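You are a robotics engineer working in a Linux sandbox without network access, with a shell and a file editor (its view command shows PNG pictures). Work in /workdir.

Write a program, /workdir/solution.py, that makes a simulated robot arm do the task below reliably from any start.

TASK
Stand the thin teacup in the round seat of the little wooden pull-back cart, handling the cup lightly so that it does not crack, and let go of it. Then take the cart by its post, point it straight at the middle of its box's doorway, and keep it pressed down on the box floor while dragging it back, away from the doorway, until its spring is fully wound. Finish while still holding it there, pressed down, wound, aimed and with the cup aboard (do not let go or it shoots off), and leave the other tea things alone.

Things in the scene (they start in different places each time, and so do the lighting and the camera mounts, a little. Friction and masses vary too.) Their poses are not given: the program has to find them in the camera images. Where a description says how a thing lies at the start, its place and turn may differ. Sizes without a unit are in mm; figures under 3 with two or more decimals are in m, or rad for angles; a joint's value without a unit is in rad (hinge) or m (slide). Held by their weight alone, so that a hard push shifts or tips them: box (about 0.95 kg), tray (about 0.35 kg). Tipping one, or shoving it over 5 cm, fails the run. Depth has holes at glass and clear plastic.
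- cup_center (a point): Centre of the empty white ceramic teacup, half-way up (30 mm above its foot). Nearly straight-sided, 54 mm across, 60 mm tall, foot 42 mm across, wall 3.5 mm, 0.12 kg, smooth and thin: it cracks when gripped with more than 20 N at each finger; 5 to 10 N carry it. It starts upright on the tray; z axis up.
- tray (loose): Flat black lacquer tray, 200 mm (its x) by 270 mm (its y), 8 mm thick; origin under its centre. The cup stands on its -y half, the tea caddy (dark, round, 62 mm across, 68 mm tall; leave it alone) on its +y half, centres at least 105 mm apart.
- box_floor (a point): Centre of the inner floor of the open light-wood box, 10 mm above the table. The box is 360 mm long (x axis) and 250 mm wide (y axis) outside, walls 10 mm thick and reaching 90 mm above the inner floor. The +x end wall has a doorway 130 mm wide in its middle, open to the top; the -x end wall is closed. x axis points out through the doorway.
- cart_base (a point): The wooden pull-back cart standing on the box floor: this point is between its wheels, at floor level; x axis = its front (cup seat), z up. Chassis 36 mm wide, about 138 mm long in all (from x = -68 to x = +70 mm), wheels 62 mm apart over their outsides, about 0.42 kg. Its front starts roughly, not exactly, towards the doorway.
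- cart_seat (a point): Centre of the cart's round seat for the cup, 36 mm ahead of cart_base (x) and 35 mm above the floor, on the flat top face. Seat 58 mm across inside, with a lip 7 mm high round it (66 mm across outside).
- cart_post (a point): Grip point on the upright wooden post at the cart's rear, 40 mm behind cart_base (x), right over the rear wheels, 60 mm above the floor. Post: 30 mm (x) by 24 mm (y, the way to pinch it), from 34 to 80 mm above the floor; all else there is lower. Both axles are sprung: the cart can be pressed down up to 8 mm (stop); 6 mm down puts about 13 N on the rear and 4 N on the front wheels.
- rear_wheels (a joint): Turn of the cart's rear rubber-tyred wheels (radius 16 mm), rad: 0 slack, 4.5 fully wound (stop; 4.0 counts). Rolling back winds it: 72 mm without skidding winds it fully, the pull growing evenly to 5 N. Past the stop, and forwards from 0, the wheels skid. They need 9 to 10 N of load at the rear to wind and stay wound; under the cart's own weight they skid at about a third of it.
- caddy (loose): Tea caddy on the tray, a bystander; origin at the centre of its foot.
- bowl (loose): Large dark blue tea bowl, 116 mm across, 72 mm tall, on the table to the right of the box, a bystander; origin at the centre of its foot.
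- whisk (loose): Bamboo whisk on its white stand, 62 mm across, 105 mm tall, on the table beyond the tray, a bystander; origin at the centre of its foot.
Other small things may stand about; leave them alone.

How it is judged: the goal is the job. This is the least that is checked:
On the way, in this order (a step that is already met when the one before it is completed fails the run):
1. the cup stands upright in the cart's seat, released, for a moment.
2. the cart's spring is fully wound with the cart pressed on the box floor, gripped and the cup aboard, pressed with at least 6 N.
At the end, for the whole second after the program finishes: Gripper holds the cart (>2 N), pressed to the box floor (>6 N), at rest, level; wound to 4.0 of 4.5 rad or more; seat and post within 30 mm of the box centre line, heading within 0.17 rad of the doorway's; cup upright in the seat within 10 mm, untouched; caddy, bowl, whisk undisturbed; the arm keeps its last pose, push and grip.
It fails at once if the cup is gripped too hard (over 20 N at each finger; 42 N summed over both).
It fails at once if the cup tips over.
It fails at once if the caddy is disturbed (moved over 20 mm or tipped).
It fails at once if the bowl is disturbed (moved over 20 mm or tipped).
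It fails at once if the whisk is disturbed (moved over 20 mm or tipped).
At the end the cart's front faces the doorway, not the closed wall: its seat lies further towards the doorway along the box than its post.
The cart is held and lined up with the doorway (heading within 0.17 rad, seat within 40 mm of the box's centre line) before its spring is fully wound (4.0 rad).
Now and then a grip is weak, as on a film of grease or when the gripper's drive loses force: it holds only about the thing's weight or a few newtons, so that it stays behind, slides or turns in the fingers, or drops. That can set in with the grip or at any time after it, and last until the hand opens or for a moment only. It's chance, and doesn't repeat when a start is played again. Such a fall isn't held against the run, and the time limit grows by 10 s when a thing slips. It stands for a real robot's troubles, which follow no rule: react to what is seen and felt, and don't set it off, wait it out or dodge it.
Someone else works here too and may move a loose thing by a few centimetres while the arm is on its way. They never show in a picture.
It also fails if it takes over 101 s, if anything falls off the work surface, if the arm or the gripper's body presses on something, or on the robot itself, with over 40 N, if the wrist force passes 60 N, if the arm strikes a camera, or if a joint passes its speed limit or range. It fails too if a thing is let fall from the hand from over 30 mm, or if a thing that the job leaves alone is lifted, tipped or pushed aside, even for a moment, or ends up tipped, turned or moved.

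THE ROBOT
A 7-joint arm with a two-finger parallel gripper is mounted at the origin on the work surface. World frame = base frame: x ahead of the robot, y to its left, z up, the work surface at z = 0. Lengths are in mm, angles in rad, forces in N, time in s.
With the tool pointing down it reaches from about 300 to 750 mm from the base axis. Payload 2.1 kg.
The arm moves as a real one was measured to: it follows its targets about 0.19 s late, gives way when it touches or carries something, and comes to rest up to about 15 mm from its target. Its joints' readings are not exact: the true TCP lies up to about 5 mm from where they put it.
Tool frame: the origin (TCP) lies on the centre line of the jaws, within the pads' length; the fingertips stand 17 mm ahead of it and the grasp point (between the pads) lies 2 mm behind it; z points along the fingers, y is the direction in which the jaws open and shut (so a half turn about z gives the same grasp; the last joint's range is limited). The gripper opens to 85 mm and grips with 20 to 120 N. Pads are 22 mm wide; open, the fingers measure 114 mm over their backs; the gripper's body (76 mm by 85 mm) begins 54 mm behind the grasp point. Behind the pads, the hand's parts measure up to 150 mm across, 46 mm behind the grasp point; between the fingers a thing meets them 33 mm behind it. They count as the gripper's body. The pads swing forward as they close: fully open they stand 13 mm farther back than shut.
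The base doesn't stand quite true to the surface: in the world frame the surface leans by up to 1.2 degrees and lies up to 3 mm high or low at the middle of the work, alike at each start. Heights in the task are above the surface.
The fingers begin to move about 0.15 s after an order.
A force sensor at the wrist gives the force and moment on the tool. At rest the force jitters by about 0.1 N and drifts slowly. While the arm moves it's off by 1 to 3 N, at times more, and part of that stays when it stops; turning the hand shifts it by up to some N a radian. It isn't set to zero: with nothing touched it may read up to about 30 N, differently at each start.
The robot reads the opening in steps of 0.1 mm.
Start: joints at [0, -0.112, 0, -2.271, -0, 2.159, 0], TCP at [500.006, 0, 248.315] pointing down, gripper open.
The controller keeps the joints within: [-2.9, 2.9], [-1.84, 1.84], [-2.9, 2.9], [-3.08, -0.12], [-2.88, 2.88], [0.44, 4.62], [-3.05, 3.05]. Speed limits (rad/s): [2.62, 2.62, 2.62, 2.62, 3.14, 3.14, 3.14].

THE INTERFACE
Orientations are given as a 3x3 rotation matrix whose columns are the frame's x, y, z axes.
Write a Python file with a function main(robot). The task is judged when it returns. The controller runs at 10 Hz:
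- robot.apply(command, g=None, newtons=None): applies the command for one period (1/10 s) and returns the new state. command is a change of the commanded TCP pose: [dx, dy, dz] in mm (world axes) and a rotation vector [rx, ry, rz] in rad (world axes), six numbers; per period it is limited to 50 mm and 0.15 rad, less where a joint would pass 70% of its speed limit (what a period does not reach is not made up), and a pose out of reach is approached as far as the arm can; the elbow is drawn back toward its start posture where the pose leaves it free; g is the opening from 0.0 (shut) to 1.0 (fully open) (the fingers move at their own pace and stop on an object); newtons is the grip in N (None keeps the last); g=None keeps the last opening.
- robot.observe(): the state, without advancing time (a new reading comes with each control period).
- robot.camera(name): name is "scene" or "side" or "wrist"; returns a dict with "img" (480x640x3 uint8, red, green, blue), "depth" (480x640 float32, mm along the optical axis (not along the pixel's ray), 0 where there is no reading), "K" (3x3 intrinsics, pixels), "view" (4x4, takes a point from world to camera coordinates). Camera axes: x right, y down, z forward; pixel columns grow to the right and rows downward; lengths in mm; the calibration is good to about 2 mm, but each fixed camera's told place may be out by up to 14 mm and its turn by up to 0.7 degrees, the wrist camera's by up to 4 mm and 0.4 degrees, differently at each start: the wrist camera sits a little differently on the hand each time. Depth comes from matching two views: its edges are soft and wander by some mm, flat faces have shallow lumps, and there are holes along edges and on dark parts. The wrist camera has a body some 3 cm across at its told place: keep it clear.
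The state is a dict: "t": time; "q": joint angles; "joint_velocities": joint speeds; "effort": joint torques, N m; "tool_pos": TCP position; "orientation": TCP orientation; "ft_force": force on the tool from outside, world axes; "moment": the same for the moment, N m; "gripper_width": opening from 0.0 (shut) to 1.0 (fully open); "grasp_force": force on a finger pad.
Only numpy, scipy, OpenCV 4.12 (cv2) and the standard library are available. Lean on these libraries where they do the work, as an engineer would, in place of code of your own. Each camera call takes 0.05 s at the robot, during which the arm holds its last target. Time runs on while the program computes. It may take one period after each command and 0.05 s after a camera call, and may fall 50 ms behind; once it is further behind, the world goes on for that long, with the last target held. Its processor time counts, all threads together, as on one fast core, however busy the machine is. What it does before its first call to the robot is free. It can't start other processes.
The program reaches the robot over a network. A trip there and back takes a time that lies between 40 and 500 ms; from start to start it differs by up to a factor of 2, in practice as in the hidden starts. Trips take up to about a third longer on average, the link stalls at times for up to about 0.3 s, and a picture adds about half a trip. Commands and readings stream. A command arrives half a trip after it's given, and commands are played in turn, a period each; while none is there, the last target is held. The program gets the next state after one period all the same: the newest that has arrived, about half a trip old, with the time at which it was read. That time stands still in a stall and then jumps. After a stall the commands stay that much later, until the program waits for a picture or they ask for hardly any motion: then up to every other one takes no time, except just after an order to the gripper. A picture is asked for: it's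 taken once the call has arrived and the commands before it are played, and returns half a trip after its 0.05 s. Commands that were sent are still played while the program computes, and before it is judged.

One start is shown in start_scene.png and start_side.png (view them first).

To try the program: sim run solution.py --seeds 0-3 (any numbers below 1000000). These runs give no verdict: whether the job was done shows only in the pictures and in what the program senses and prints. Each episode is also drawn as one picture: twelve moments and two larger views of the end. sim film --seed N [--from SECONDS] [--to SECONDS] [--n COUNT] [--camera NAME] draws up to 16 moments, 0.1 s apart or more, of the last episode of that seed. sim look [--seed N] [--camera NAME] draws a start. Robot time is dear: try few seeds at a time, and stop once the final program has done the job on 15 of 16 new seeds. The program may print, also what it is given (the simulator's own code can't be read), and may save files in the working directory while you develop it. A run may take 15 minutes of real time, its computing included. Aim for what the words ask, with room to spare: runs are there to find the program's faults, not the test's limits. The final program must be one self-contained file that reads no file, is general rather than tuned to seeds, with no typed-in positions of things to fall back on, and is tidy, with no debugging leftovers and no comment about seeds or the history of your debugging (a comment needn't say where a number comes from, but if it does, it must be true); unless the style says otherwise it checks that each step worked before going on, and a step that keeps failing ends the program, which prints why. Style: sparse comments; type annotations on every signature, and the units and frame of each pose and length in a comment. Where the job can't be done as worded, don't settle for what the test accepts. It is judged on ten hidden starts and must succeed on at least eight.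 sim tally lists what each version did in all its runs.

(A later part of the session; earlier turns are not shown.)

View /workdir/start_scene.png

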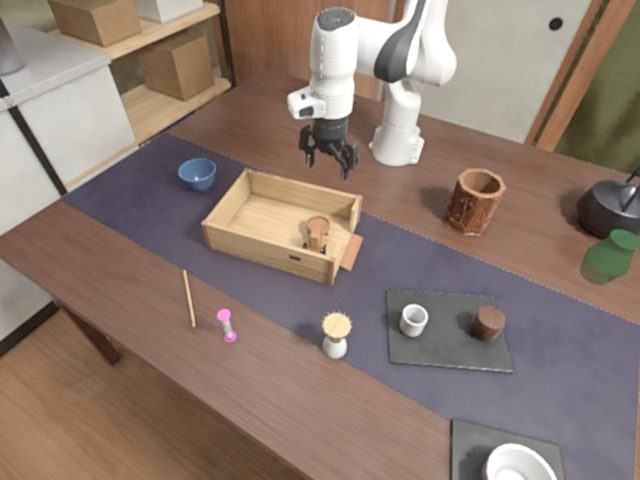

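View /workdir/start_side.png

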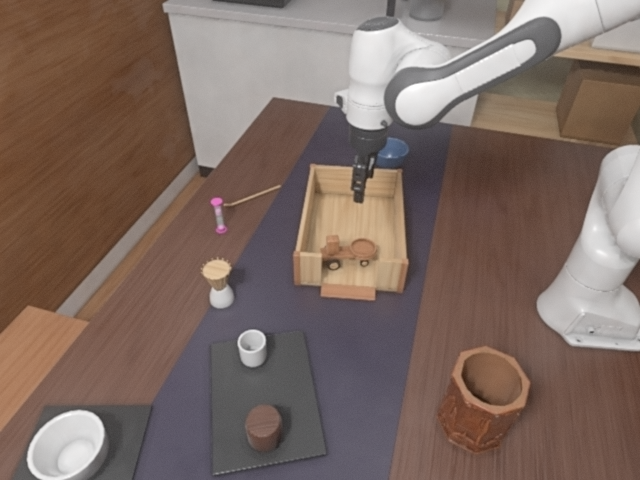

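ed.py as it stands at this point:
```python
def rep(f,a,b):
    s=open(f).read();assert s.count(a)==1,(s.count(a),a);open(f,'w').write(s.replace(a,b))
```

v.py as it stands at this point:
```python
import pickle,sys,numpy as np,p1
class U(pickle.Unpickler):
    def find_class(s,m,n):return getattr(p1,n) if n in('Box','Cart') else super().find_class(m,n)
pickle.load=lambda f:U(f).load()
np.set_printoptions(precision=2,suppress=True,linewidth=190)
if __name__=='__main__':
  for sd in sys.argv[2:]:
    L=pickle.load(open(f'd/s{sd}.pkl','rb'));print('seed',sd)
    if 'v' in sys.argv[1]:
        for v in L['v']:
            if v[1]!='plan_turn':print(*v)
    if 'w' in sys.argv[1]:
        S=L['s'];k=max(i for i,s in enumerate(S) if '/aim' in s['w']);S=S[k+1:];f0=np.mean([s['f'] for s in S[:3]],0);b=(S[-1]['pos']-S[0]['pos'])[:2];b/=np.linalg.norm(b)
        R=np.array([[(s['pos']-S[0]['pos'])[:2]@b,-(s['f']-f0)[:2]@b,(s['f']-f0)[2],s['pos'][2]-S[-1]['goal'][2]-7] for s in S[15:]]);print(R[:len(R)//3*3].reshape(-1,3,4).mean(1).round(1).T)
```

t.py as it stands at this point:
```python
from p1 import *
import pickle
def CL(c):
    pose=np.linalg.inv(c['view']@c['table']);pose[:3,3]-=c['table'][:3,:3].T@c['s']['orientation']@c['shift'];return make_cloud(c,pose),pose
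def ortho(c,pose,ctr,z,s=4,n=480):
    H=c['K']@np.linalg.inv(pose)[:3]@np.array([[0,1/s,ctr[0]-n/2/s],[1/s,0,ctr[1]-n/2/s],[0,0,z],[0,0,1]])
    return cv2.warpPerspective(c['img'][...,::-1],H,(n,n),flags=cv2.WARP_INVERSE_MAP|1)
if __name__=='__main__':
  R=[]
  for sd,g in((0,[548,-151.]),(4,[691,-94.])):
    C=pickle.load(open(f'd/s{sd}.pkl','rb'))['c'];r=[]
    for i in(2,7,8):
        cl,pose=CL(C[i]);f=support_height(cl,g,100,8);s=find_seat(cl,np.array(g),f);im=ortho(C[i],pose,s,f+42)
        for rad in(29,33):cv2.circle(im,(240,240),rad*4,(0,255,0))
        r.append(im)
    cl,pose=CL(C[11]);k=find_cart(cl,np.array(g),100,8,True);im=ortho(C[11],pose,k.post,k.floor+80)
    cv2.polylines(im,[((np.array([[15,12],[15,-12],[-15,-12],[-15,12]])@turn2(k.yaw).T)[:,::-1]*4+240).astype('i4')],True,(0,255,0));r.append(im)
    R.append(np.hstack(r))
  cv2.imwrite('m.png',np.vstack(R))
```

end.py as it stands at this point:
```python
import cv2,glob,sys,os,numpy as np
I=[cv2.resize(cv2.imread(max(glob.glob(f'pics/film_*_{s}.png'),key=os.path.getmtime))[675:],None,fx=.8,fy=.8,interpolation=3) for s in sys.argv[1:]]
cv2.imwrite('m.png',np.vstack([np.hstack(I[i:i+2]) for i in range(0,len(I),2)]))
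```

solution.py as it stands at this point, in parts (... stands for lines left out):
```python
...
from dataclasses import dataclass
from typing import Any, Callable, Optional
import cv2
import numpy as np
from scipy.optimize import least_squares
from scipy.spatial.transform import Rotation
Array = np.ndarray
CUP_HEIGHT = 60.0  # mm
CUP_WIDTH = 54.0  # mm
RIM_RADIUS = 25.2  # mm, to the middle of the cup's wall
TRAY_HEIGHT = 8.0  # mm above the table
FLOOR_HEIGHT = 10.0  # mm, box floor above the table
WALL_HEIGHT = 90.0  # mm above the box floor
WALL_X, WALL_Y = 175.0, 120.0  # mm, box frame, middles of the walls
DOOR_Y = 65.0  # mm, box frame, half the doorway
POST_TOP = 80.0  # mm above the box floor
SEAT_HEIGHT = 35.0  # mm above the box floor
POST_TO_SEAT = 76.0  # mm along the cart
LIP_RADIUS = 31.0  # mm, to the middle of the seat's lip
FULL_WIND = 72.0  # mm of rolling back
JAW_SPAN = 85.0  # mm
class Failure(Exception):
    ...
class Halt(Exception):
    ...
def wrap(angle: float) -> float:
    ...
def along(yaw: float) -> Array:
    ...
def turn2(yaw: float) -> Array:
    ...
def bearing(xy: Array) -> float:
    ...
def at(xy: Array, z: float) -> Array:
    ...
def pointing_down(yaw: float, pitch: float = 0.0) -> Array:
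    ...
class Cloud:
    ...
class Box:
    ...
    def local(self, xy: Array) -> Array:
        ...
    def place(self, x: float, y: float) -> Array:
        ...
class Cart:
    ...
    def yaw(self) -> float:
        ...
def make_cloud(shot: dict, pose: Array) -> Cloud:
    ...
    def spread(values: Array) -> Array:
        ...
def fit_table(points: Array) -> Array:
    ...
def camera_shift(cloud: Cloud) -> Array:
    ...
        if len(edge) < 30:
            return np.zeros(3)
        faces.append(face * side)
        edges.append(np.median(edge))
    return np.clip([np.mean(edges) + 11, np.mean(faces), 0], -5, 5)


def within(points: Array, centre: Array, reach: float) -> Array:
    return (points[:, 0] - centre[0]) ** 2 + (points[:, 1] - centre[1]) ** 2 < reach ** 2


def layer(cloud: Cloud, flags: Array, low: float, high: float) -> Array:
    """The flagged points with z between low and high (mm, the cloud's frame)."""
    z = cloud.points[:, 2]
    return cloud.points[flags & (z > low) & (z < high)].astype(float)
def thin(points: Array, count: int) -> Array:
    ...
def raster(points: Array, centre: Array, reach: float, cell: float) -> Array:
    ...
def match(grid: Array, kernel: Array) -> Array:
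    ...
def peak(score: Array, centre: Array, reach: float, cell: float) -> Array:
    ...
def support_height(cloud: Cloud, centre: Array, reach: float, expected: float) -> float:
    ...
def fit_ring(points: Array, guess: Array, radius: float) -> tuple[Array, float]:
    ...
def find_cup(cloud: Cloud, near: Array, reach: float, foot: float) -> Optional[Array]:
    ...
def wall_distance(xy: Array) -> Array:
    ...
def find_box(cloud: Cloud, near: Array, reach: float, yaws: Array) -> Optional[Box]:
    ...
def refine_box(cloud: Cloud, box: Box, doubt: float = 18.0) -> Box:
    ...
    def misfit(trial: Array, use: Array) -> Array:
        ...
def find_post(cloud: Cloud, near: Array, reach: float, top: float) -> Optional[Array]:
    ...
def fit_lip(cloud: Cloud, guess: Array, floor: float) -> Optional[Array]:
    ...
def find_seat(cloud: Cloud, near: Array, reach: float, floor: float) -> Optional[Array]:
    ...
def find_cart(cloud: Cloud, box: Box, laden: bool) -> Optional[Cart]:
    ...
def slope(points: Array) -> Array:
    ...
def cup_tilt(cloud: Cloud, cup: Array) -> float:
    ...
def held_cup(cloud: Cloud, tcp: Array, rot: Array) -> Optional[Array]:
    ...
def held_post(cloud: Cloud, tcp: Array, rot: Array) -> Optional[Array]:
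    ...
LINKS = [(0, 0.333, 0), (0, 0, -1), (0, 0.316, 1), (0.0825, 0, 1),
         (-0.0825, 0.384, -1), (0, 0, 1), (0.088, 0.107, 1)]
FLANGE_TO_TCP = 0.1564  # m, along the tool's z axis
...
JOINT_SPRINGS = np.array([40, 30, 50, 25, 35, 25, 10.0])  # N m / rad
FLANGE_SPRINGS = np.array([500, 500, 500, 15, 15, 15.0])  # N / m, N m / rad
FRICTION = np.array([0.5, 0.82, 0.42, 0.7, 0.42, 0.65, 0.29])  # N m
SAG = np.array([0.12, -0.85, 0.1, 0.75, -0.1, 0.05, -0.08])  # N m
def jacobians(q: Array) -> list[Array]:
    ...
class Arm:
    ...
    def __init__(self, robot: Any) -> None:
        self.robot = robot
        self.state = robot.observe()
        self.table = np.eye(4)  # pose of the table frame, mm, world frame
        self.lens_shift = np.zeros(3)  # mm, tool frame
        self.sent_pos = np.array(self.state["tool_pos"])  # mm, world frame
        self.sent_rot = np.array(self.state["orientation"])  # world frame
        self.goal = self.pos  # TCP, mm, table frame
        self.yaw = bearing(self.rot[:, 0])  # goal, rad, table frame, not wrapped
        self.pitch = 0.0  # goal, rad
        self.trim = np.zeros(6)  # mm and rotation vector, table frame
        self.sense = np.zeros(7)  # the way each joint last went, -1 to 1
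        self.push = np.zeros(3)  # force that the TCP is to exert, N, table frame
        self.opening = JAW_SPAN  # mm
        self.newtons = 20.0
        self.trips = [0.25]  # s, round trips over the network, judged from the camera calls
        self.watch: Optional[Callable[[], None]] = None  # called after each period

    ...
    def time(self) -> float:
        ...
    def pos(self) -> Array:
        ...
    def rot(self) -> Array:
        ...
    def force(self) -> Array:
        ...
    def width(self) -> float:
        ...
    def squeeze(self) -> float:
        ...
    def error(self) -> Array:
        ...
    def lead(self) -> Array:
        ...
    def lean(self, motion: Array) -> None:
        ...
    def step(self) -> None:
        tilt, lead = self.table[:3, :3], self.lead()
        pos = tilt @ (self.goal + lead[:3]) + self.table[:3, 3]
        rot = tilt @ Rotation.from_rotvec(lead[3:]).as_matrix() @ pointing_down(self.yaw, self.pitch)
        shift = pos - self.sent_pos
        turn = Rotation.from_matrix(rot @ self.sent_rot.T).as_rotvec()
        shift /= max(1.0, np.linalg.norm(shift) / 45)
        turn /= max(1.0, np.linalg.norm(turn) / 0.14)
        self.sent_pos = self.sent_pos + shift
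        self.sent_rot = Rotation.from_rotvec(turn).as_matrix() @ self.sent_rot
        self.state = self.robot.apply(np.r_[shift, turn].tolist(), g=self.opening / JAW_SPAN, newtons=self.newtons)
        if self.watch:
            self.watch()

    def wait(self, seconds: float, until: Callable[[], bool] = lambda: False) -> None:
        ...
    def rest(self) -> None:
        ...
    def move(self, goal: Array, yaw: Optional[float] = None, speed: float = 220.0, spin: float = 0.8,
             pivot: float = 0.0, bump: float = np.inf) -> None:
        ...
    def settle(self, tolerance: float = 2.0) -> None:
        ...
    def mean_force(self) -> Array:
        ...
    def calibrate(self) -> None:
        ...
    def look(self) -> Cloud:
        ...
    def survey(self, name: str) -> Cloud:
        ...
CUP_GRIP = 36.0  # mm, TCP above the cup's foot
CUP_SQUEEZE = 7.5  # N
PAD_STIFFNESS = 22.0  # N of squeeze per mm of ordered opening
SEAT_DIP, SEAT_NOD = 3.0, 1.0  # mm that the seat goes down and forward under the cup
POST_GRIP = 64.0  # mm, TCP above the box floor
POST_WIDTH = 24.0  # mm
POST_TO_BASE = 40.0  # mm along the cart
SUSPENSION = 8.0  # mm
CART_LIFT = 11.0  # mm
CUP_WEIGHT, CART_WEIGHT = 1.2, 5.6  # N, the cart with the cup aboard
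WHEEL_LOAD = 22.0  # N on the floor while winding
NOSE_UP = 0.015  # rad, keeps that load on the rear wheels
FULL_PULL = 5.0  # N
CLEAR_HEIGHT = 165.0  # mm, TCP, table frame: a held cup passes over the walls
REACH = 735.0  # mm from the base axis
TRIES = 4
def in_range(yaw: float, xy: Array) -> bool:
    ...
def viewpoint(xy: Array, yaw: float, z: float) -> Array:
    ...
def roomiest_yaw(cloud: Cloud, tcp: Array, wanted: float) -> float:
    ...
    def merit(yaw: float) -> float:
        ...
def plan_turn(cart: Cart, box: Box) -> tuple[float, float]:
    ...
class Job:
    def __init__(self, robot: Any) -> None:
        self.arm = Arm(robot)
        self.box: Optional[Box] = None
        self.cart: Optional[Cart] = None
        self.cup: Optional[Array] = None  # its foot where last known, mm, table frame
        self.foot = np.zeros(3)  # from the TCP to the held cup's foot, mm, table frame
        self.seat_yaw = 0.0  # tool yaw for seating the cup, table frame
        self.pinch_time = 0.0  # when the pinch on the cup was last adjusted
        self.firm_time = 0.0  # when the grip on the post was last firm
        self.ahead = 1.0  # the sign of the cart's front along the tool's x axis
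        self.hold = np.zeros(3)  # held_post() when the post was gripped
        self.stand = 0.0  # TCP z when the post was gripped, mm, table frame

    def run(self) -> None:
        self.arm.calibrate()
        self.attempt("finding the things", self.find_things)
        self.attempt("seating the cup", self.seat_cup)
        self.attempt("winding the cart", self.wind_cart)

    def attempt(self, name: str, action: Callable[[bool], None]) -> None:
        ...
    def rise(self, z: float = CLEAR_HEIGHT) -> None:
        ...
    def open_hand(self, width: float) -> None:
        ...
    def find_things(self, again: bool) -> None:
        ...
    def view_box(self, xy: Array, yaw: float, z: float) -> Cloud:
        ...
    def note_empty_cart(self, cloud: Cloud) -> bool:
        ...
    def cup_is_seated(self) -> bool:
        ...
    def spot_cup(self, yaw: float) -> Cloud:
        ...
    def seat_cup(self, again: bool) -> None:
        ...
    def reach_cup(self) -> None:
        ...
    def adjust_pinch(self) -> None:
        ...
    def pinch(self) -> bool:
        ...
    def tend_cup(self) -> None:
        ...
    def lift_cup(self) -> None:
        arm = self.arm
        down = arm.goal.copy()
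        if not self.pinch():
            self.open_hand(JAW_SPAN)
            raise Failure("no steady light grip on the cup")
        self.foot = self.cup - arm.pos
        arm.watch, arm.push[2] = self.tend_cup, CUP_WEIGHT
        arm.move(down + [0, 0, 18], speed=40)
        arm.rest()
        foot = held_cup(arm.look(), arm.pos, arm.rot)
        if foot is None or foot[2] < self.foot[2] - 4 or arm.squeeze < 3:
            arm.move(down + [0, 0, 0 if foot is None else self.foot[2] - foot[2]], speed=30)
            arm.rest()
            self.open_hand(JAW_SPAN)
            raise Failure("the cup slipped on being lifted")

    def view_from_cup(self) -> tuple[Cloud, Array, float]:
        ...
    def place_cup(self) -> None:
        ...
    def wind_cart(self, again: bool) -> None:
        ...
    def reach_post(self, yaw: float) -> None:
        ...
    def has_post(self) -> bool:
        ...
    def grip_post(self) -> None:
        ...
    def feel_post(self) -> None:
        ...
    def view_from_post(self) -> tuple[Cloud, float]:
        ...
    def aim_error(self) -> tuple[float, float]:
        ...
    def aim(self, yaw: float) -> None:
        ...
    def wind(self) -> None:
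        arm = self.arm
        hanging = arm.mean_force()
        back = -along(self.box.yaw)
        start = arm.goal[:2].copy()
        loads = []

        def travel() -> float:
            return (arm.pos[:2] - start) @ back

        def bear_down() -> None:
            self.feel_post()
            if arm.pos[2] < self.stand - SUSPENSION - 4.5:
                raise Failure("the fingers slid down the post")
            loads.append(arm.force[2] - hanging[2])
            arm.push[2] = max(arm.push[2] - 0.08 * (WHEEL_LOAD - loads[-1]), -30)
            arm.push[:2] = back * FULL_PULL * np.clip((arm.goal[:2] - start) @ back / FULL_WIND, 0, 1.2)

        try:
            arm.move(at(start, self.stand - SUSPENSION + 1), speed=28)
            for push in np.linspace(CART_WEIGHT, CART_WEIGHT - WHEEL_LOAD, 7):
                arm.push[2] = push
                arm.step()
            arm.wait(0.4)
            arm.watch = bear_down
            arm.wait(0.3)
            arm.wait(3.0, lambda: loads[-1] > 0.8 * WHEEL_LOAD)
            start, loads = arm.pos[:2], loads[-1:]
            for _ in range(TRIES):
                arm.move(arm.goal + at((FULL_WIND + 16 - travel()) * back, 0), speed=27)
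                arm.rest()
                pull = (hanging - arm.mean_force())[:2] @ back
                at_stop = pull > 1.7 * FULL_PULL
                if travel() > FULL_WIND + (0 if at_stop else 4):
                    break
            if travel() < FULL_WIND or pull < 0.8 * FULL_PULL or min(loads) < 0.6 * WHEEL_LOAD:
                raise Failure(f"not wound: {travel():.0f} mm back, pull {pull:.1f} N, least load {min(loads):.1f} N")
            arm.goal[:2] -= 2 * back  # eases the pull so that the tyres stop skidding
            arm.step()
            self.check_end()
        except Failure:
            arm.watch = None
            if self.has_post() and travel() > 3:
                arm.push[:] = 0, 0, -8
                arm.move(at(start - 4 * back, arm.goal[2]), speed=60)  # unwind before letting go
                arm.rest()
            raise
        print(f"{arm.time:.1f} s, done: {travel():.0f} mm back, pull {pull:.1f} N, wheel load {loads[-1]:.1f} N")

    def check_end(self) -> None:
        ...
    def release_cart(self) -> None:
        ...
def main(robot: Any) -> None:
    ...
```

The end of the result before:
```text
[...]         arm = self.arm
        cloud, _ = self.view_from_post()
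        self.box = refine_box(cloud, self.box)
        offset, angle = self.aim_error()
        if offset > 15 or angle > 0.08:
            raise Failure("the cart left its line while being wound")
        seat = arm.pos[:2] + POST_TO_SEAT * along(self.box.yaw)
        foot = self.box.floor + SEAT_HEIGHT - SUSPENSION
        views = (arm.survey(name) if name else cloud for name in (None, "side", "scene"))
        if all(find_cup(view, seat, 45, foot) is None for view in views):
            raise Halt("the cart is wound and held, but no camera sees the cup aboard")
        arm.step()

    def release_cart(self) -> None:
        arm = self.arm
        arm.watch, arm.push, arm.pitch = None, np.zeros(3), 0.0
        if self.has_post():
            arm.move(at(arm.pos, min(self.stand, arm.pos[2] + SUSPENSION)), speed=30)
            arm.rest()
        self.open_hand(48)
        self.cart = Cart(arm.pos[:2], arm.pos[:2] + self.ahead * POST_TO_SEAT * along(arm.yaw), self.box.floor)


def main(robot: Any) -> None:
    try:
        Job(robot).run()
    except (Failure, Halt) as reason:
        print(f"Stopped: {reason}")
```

```bash
cd /workdir; python3 - <<'E'
from ed import rep
rep('p2.py','''        if self.watch:
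''','''        self.firmest = max(self.firmest, self.squeeze)
        if self.watch:
''')
rep('p2.py','''        self.trips = [0.25]''','''        self.firmest = 0.0  # N, the highest squeeze so far
        self.trips = [0.25]''')
rep('p3.py','''        self.attempt("winding the cart"''','''        print(f"{self.arm.time:.1f} s, cup seated: squeezed with at most {self.arm.firmest:.1f} N")
        self.attempt("winding the cart"''')
rep('p3.py','''            return (arm.pos[:2] - start) @ back''','''            """mm along the box's -x axis."""
            return (arm.pos[:2] - start) @ back''')
rep('p3.py','start = arm.goal[:2].copy()','start = arm.goal[:2].copy()  # mm, table frame')
rep('p3.py','down = arm.goal.copy()','down = arm.goal.copy()  # mm, table frame')
rep('p3.py','# held_post() when the post was gripped','# held_post() when the post was gripped; mm and rad, tool frame')
rep('p1.py','''reach: float) -> Array:
    return (points''','''reach: float) -> Array:
    """Flags the points within reach of centre as seen from above; mm, in any one frame."""
    return (points''')
import v
from t import *
for c in pickle.load(open('d/s22.pkl','rb'))['c']:
    if 'reach_cup' in c['w']:cl,pose=CL(c);print(c['s']['t'],find_cup(cl,pose[:2,3],150,8))
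c=pickle.load(open('d/s11.pkl','rb'))['c'][-1];P=np.linalg.inv(c['view']);print(find_cup(make_cloud(c,np.linalg.inv(fit_table(make_cloud(c,P).points))@P),np.array([560,-210.]),45,36))
E
cat p1.py p2.py p3.py > solution.py; sim run solution.py --seeds 100-107 | grep -v -e drawn -e printed
```

```text
7.025 [500.65 367.59   7.31]
9.1667 [500.63 368.83   7.97]
13.85 [500.11 369.8    8.21]
30.9167 None
33.9667 None
35.7667 None
39.6333 None
[ 552.97 -214.28   31.18]
seed 100: ran (52.78 s, 0.16 s of it while the program computed)
  peaks (forces smoothed over 0.04 s; joint_speed as a share of its limit): {'wrist_N': 18.14, 'joint_speed': 0.37}
    30.7 s, cup seated: squeezed with at most 7.8 N
    51.2 s, done: 90 mm back, pull 7.1 N, wheel load 20.9 N
seed 101: ran (56.81 s, 0.15 s of it while the program computed)
  peaks (forces smoothed over 0.04 s; joint_speed as a share of its limit): {'wrist_N': 20.64, 'joint_speed': 0.35}
    36.4 s, cup seated: squeezed with at most 7.3 N
    55.1 s, done: 75 mm back, pull 9.8 N, wheel load 22.7 N
seed 102: ran (44.43 s, 0.15 s of it while the program computed)
  peaks (forces smoothed over 0.04 s; joint_speed as a share of its limit): {'wrist_N': 18.76, 'joint_speed': 0.41}
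    27.9 s, cup seated: squeezed with at most 6.9 N
    42.9 s, done: 79 mm back, pull 8.2 N, wheel load 22.0 N
seed 103: ran (58.13 s, 0.15 s of it while the program computed)
  peaks (forces smoothed over 0.04 s; joint_speed as a share of its limit): {'wrist_N': 18.63, 'joint_speed': 0.36}
    28.1 s, cup seated: squeezed with at most 6.7 N
    36.9 s, winding the cart: the post slipped in the fingers
    56.5 s, done: 81 mm back, pull 6.9 N, wheel load 22.1 N
seed 104: ran (44.68 s, 0.12 s of it while the program computed)
  peaks (forces smoothed over 0.04 s; joint_speed as a share of its limit): {'wrist_N': 19.02, 'joint_speed': 0.39}
    28.3 s, cup seated: squeezed with at most 6.4 N
    43.2 s, done: 77 mm back, pull 8.5 N, wheel load 21.9 N
seed 105: ran (50.39 s, 0.16 s of it while the program computed)
  peaks (forces smoothed over 0.04 s; joint_speed as a share of its limit): {'wrist_N': 18.54, 'joint_speed': 0.34}
    28.3 s, cup seated: squeezed with at most 6.2 N
    48.9 s, done: 82 mm back, pull 8.1 N, wheel load 22.3 N
seed 106: ran (56.22 s, 0.14 s of it while the program computed)
  peaks (forces smoothed over 0.04 s; joint_speed as a share of its limit): {'wrist_N': 20.38, 'joint_speed': 0.28}
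    35.3 s, cup seated: squeezed with at most 10.5 N
    54.6 s, done: 77 mm back, pull 8.9 N, wheel load 22.1 N
seed 107: ran (64.78 s, 0.14 s of it while the program computed)
  peaks (forces smoothed over 0.04 s; joint_speed as a share of its limit): {'wrist_N': 18.95, 'joint_speed': 0.3}
    33.3 s, cup seated: squeezed with at most 7.0 N
    39.7 s, winding the cart: the grip on the post gave way
    63.2 s, done: 81 mm back, pull 8.0 N, wheel load 22.1 N
8 run
```

```bash
cd /workdir; sim run solution.py --seeds 108-115 | grep -v -e drawn -e printed; python3 end.py 100 101 102 103 104 105 106 107; mv m.png m1.png; python3 end.py 108 109 110 111 112 113 114 115
```

View /workdir/m1.png

View /workdir/m.png

```text
seed 108: ran (58.03 s, 0.16 s of it while the program computed)
  peaks (forces smoothed over 0.04 s; joint_speed as a share of its limit): {'wrist_N': 18.72, 'joint_speed': 0.38}
    33.8 s, cup seated: squeezed with at most 7.0 N
    56.5 s, done: 81 mm back, pull 8.4 N, wheel load 22.0 N
seed 109: ran (53.19 s, 0.17 s of it while the program computed)
  peaks (forces smoothed over 0.04 s; joint_speed as a share of its limit): {'wrist_N': 19.13, 'joint_speed': 0.41}
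    34.0 s, cup seated: squeezed with at most 11.4 N
    51.5 s, done: 77 mm back, pull 8.5 N, wheel load 22.0 N
seed 110: ran (48.73 s, 0.17 s of it while the program computed)
  peaks (forces smoothed over 0.04 s; joint_speed as a share of its limit): {'wrist_N': 19.73, 'joint_speed': 0.39}
    30.0 s, cup seated: squeezed with at most 11.4 N
    47.2 s, done: 78 mm back, pull 9.2 N, wheel load 22.6 N
seed 111: ran (50.17 s, 0.15 s of it while the program computed)
  peaks (forces smoothed over 0.04 s; joint_speed as a share of its limit): {'wrist_N': 18.75, 'joint_speed': 0.38}
    31.4 s, cup seated: squeezed with at most 7.1 N
    48.7 s, done: 82 mm back, pull 7.6 N, wheel load 22.3 N
seed 112: ran (49.3 s, 0.12 s of it while the program computed)
  peaks (forces smoothed over 0.04 s; joint_speed as a share of its limit): {'wrist_N': 18.44, 'joint_speed': 0.42}
    31.0 s, cup seated: squeezed with at most 7.2 N
    47.7 s, done: 80 mm back, pull 7.7 N, wheel load 21.8 N
seed 113: ran (52.57 s, 0.12 s of it while the program computed)
  peaks (forces smoothed over 0.04 s; joint_speed as a share of its limit): {'wrist_N': 18.54, 'joint_speed': 0.34}
    33.1 s, cup seated: squeezed with at most 7.2 N
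    51.0 s, done: 79 mm back, pull 7.9 N, wheel load 22.1 N
seed 114: ran (53.84 s, 0.12 s of it while the program computed)
  peaks (forces smoothed over 0.04 s; joint_speed as a share of its limit): {'wrist_N': 18.23, 'joint_speed': 0.38}
    35.6 s, cup seated: squeezed with at most 8.2 N
    52.2 s, done: 82 mm back, pull 6.9 N, wheel load 21.8 N
seed 115: ran (55.83 s, 0.16 s of it while the program computed)
  peaks (forces smoothed over 0.04 s; joint_speed as a share of its limit): {'wrist_N': 17.56, 'joint_speed': 0.37}
    30.5 s, cup seated: squeezed with at most 8.4 N
    36.6 s, winding the cart: the grip on the post gave way
    54.3 s, done: 82 mm back, pull 5.9 N, wheel load 22.0 N
8 run
```

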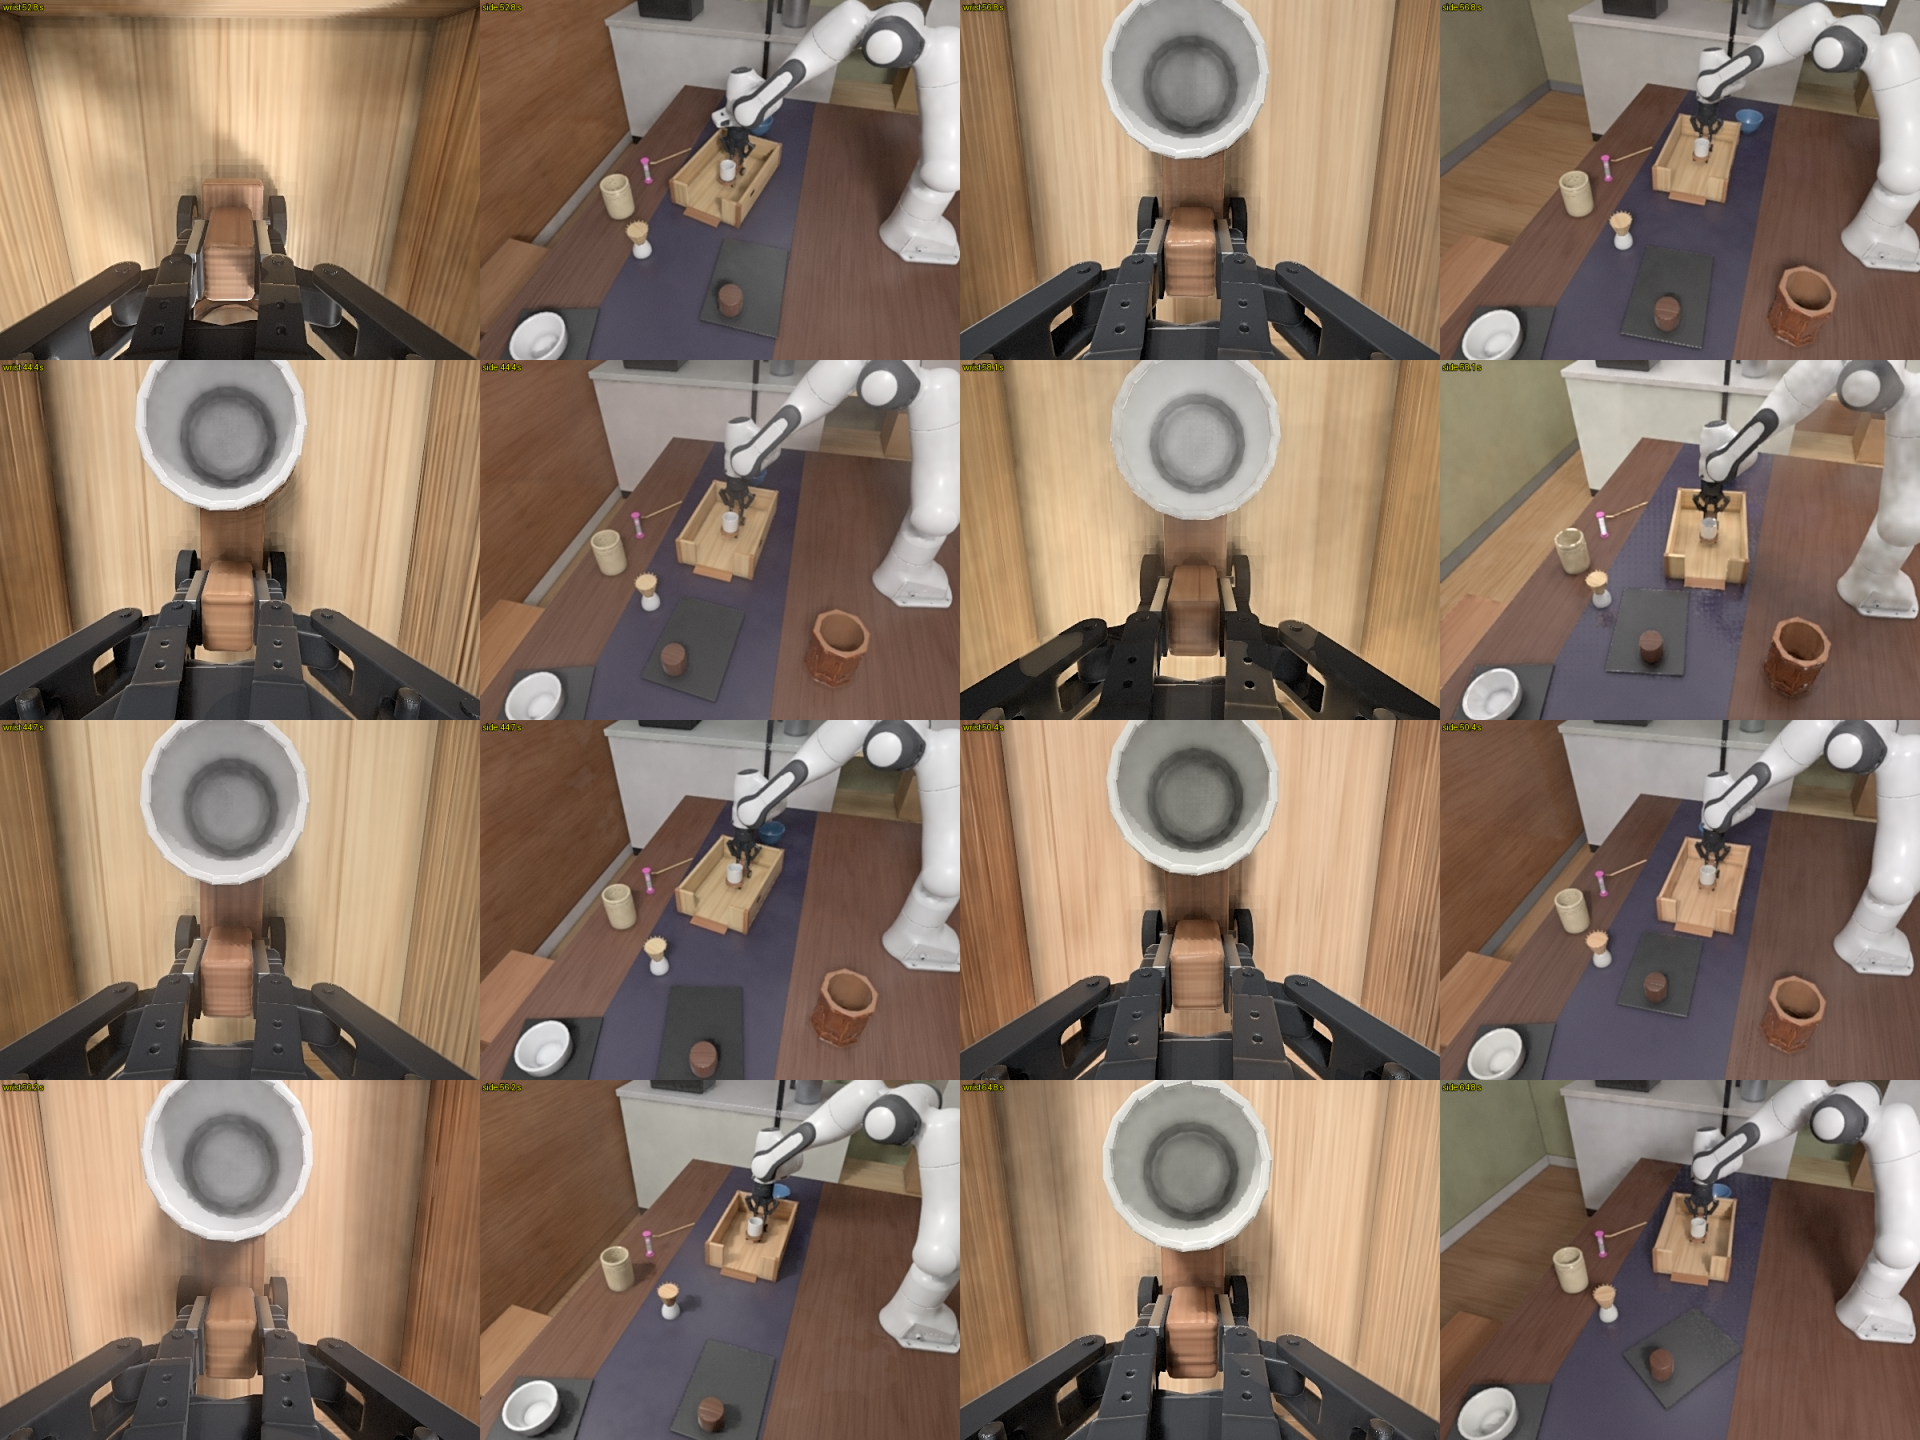

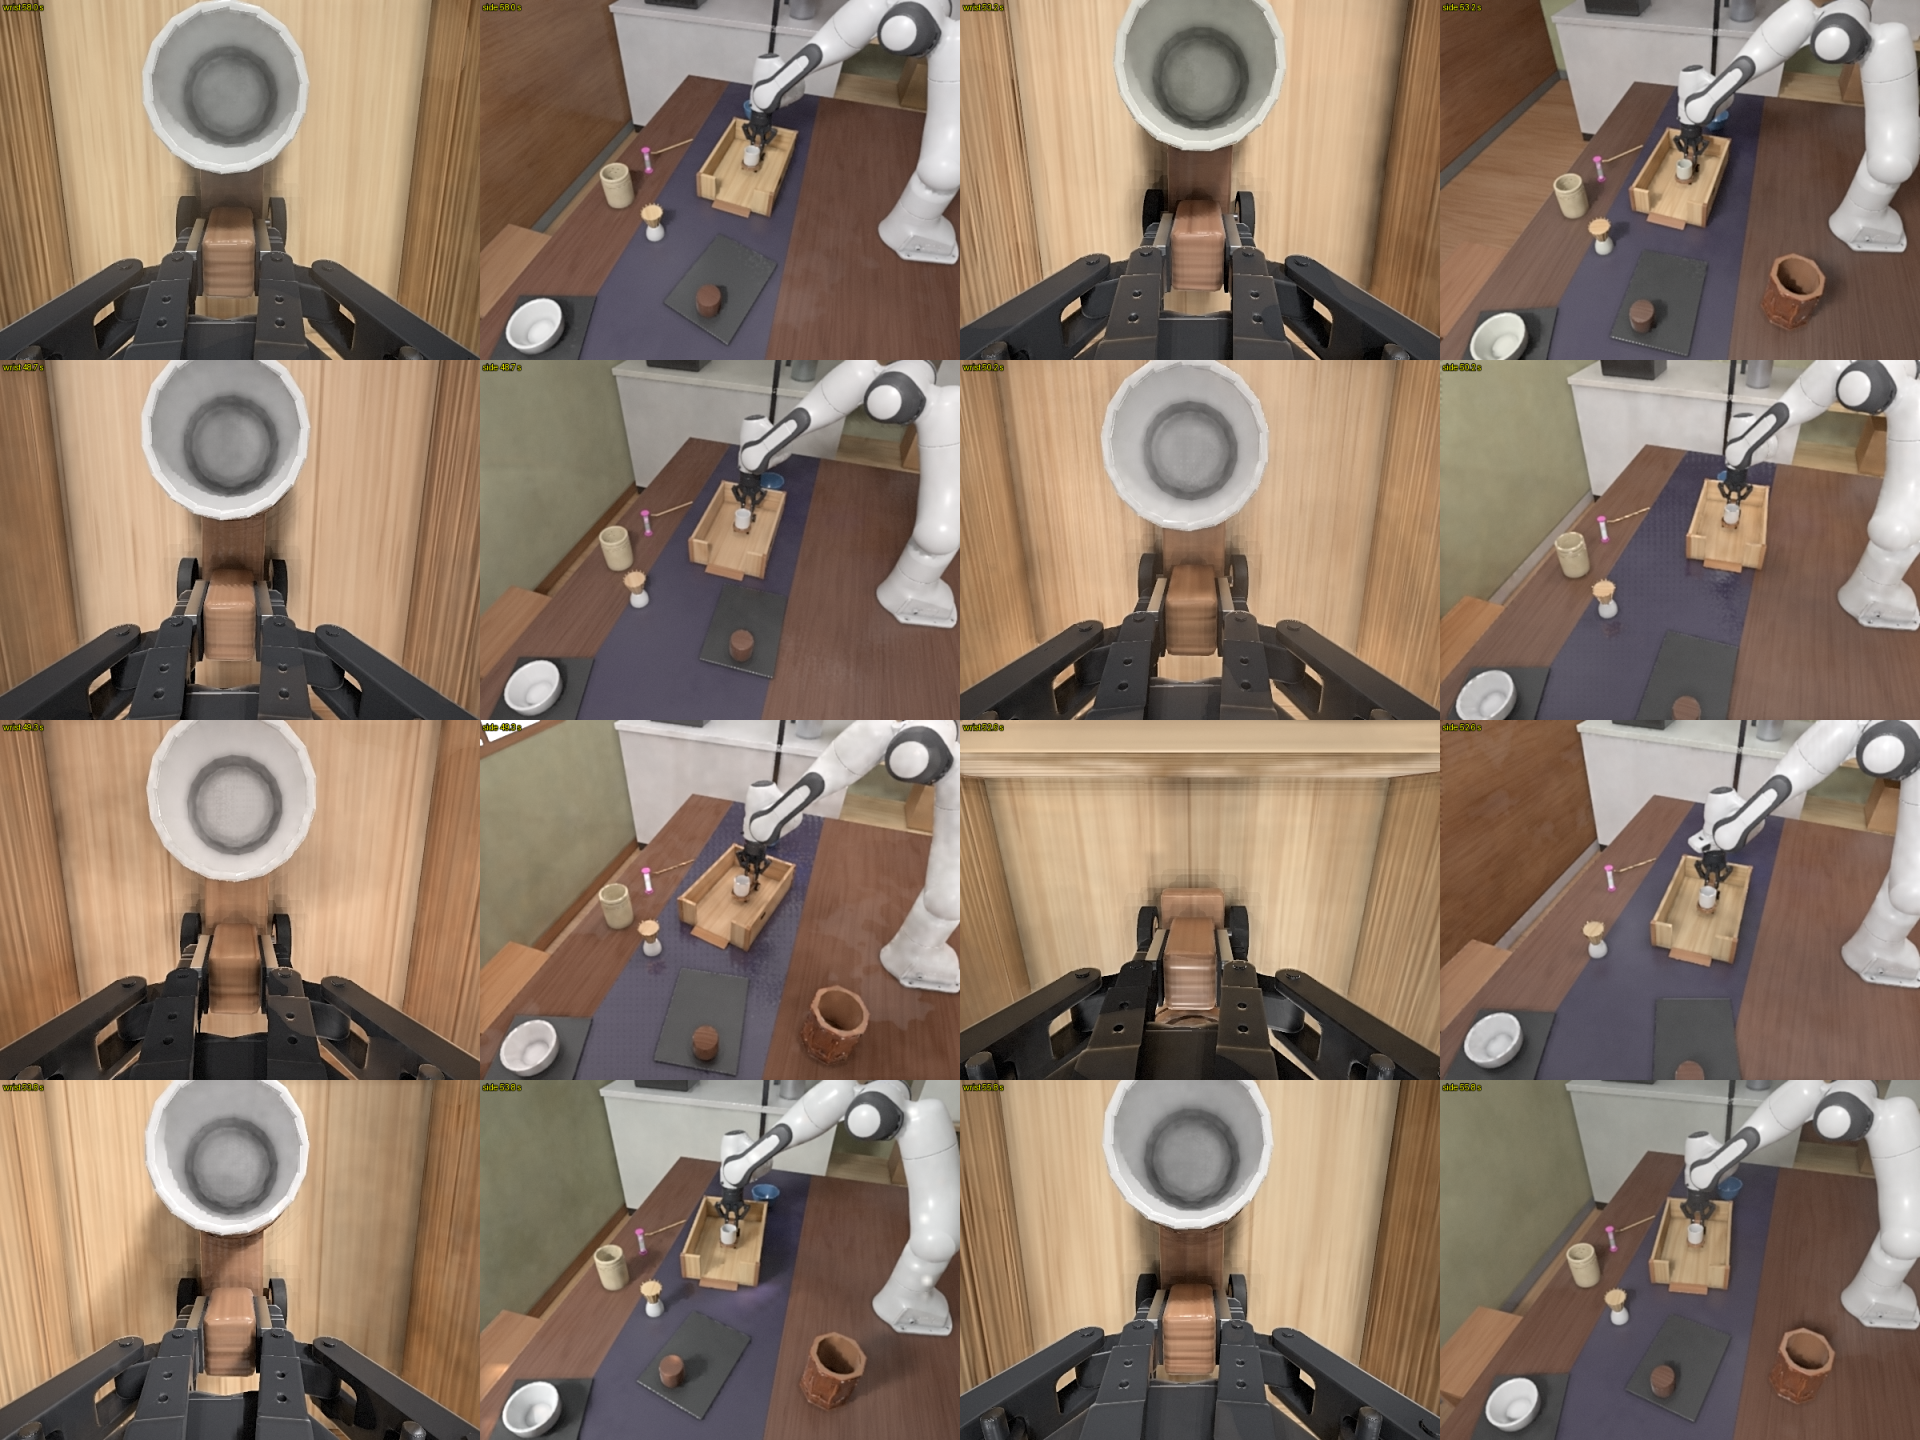

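```bash
cd /workdir; python3 - <<'E'
import ast,re
s=open('solution.py').read();t=ast.parse(s)
print('unannotated',[f.name for f in ast.walk(t) if isinstance(f,ast.FunctionDef) and (f.returns is None or any(a.annotation is None and a.arg!='self' for a in f.args.args))])
print('unused',[n for n in set(re.findall(r'\b[A-Z_]{4,}\b',s))|{f.name for f in ast.walk(t) if isinstance(f,ast.FunctionDef)} if len(re.findall(r'\b'+n+r'\b',s))<2])
print(re.findall(r'(?i)seed|pickle|debug|\bopen\(',s))
E
sim tally | tail -8; rm -rf d __pycache__ m.png m1.png a.py dev.py ed.py end.py go.py idn*.py log.py p[123].py probe.py rec.py shots.py t.py t[2-6].py v.py viz.py x3.py; ls
```

```text
unannotated []
unused ['main', 'MORPH_OPEN', 'BORDER_CONSTANT', 'MORPH_CLOSE']
[]
version 4, dev.py: 2 runs, on seeds 0,4; peak wrist force 21 N, highest fall 0 mm, largest shift of a thing to be left alone 0 mm
version 5, dev.py: 1 runs, on seeds 8; peak wrist force 22 N, highest fall 0 mm, largest shift of a thing to be left alone 0 mm
version 6, dev.py: 4 runs, on seeds 4-7; peak wrist force 20 N, highest fall 2 mm, largest shift of a thing to be left alone 0 mm
version 7, dev.py: 8 runs, on seeds 10-17; peak wrist force 20 N, highest fall 4 mm, largest shift of a thing to be left alone 0 mm
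version 8, dev.py: 1 runs, on seeds 20; peak wrist force 20 N, highest fall 0 mm, largest shift of a thing to be left alone 0 mm
version 9, dev.py: 1 runs, on seeds 21; peak wrist force 19 N, highest fall 4 mm, largest shift of a thing to be left alone 0 mm
version 10, dev.py: 1 runs, on seeds 22; peak wrist force 4 N, highest fall 81 mm, largest shift of a thing to be left alone 1 mm
version 11, solution.py as it stands: 16 runs, on seeds 100-115; peak wrist force 21 N, highest fall 2 mm, largest shift of a thing to be left alone 0 mm
pics
solution.py
start_scene.png
start_side.png
```

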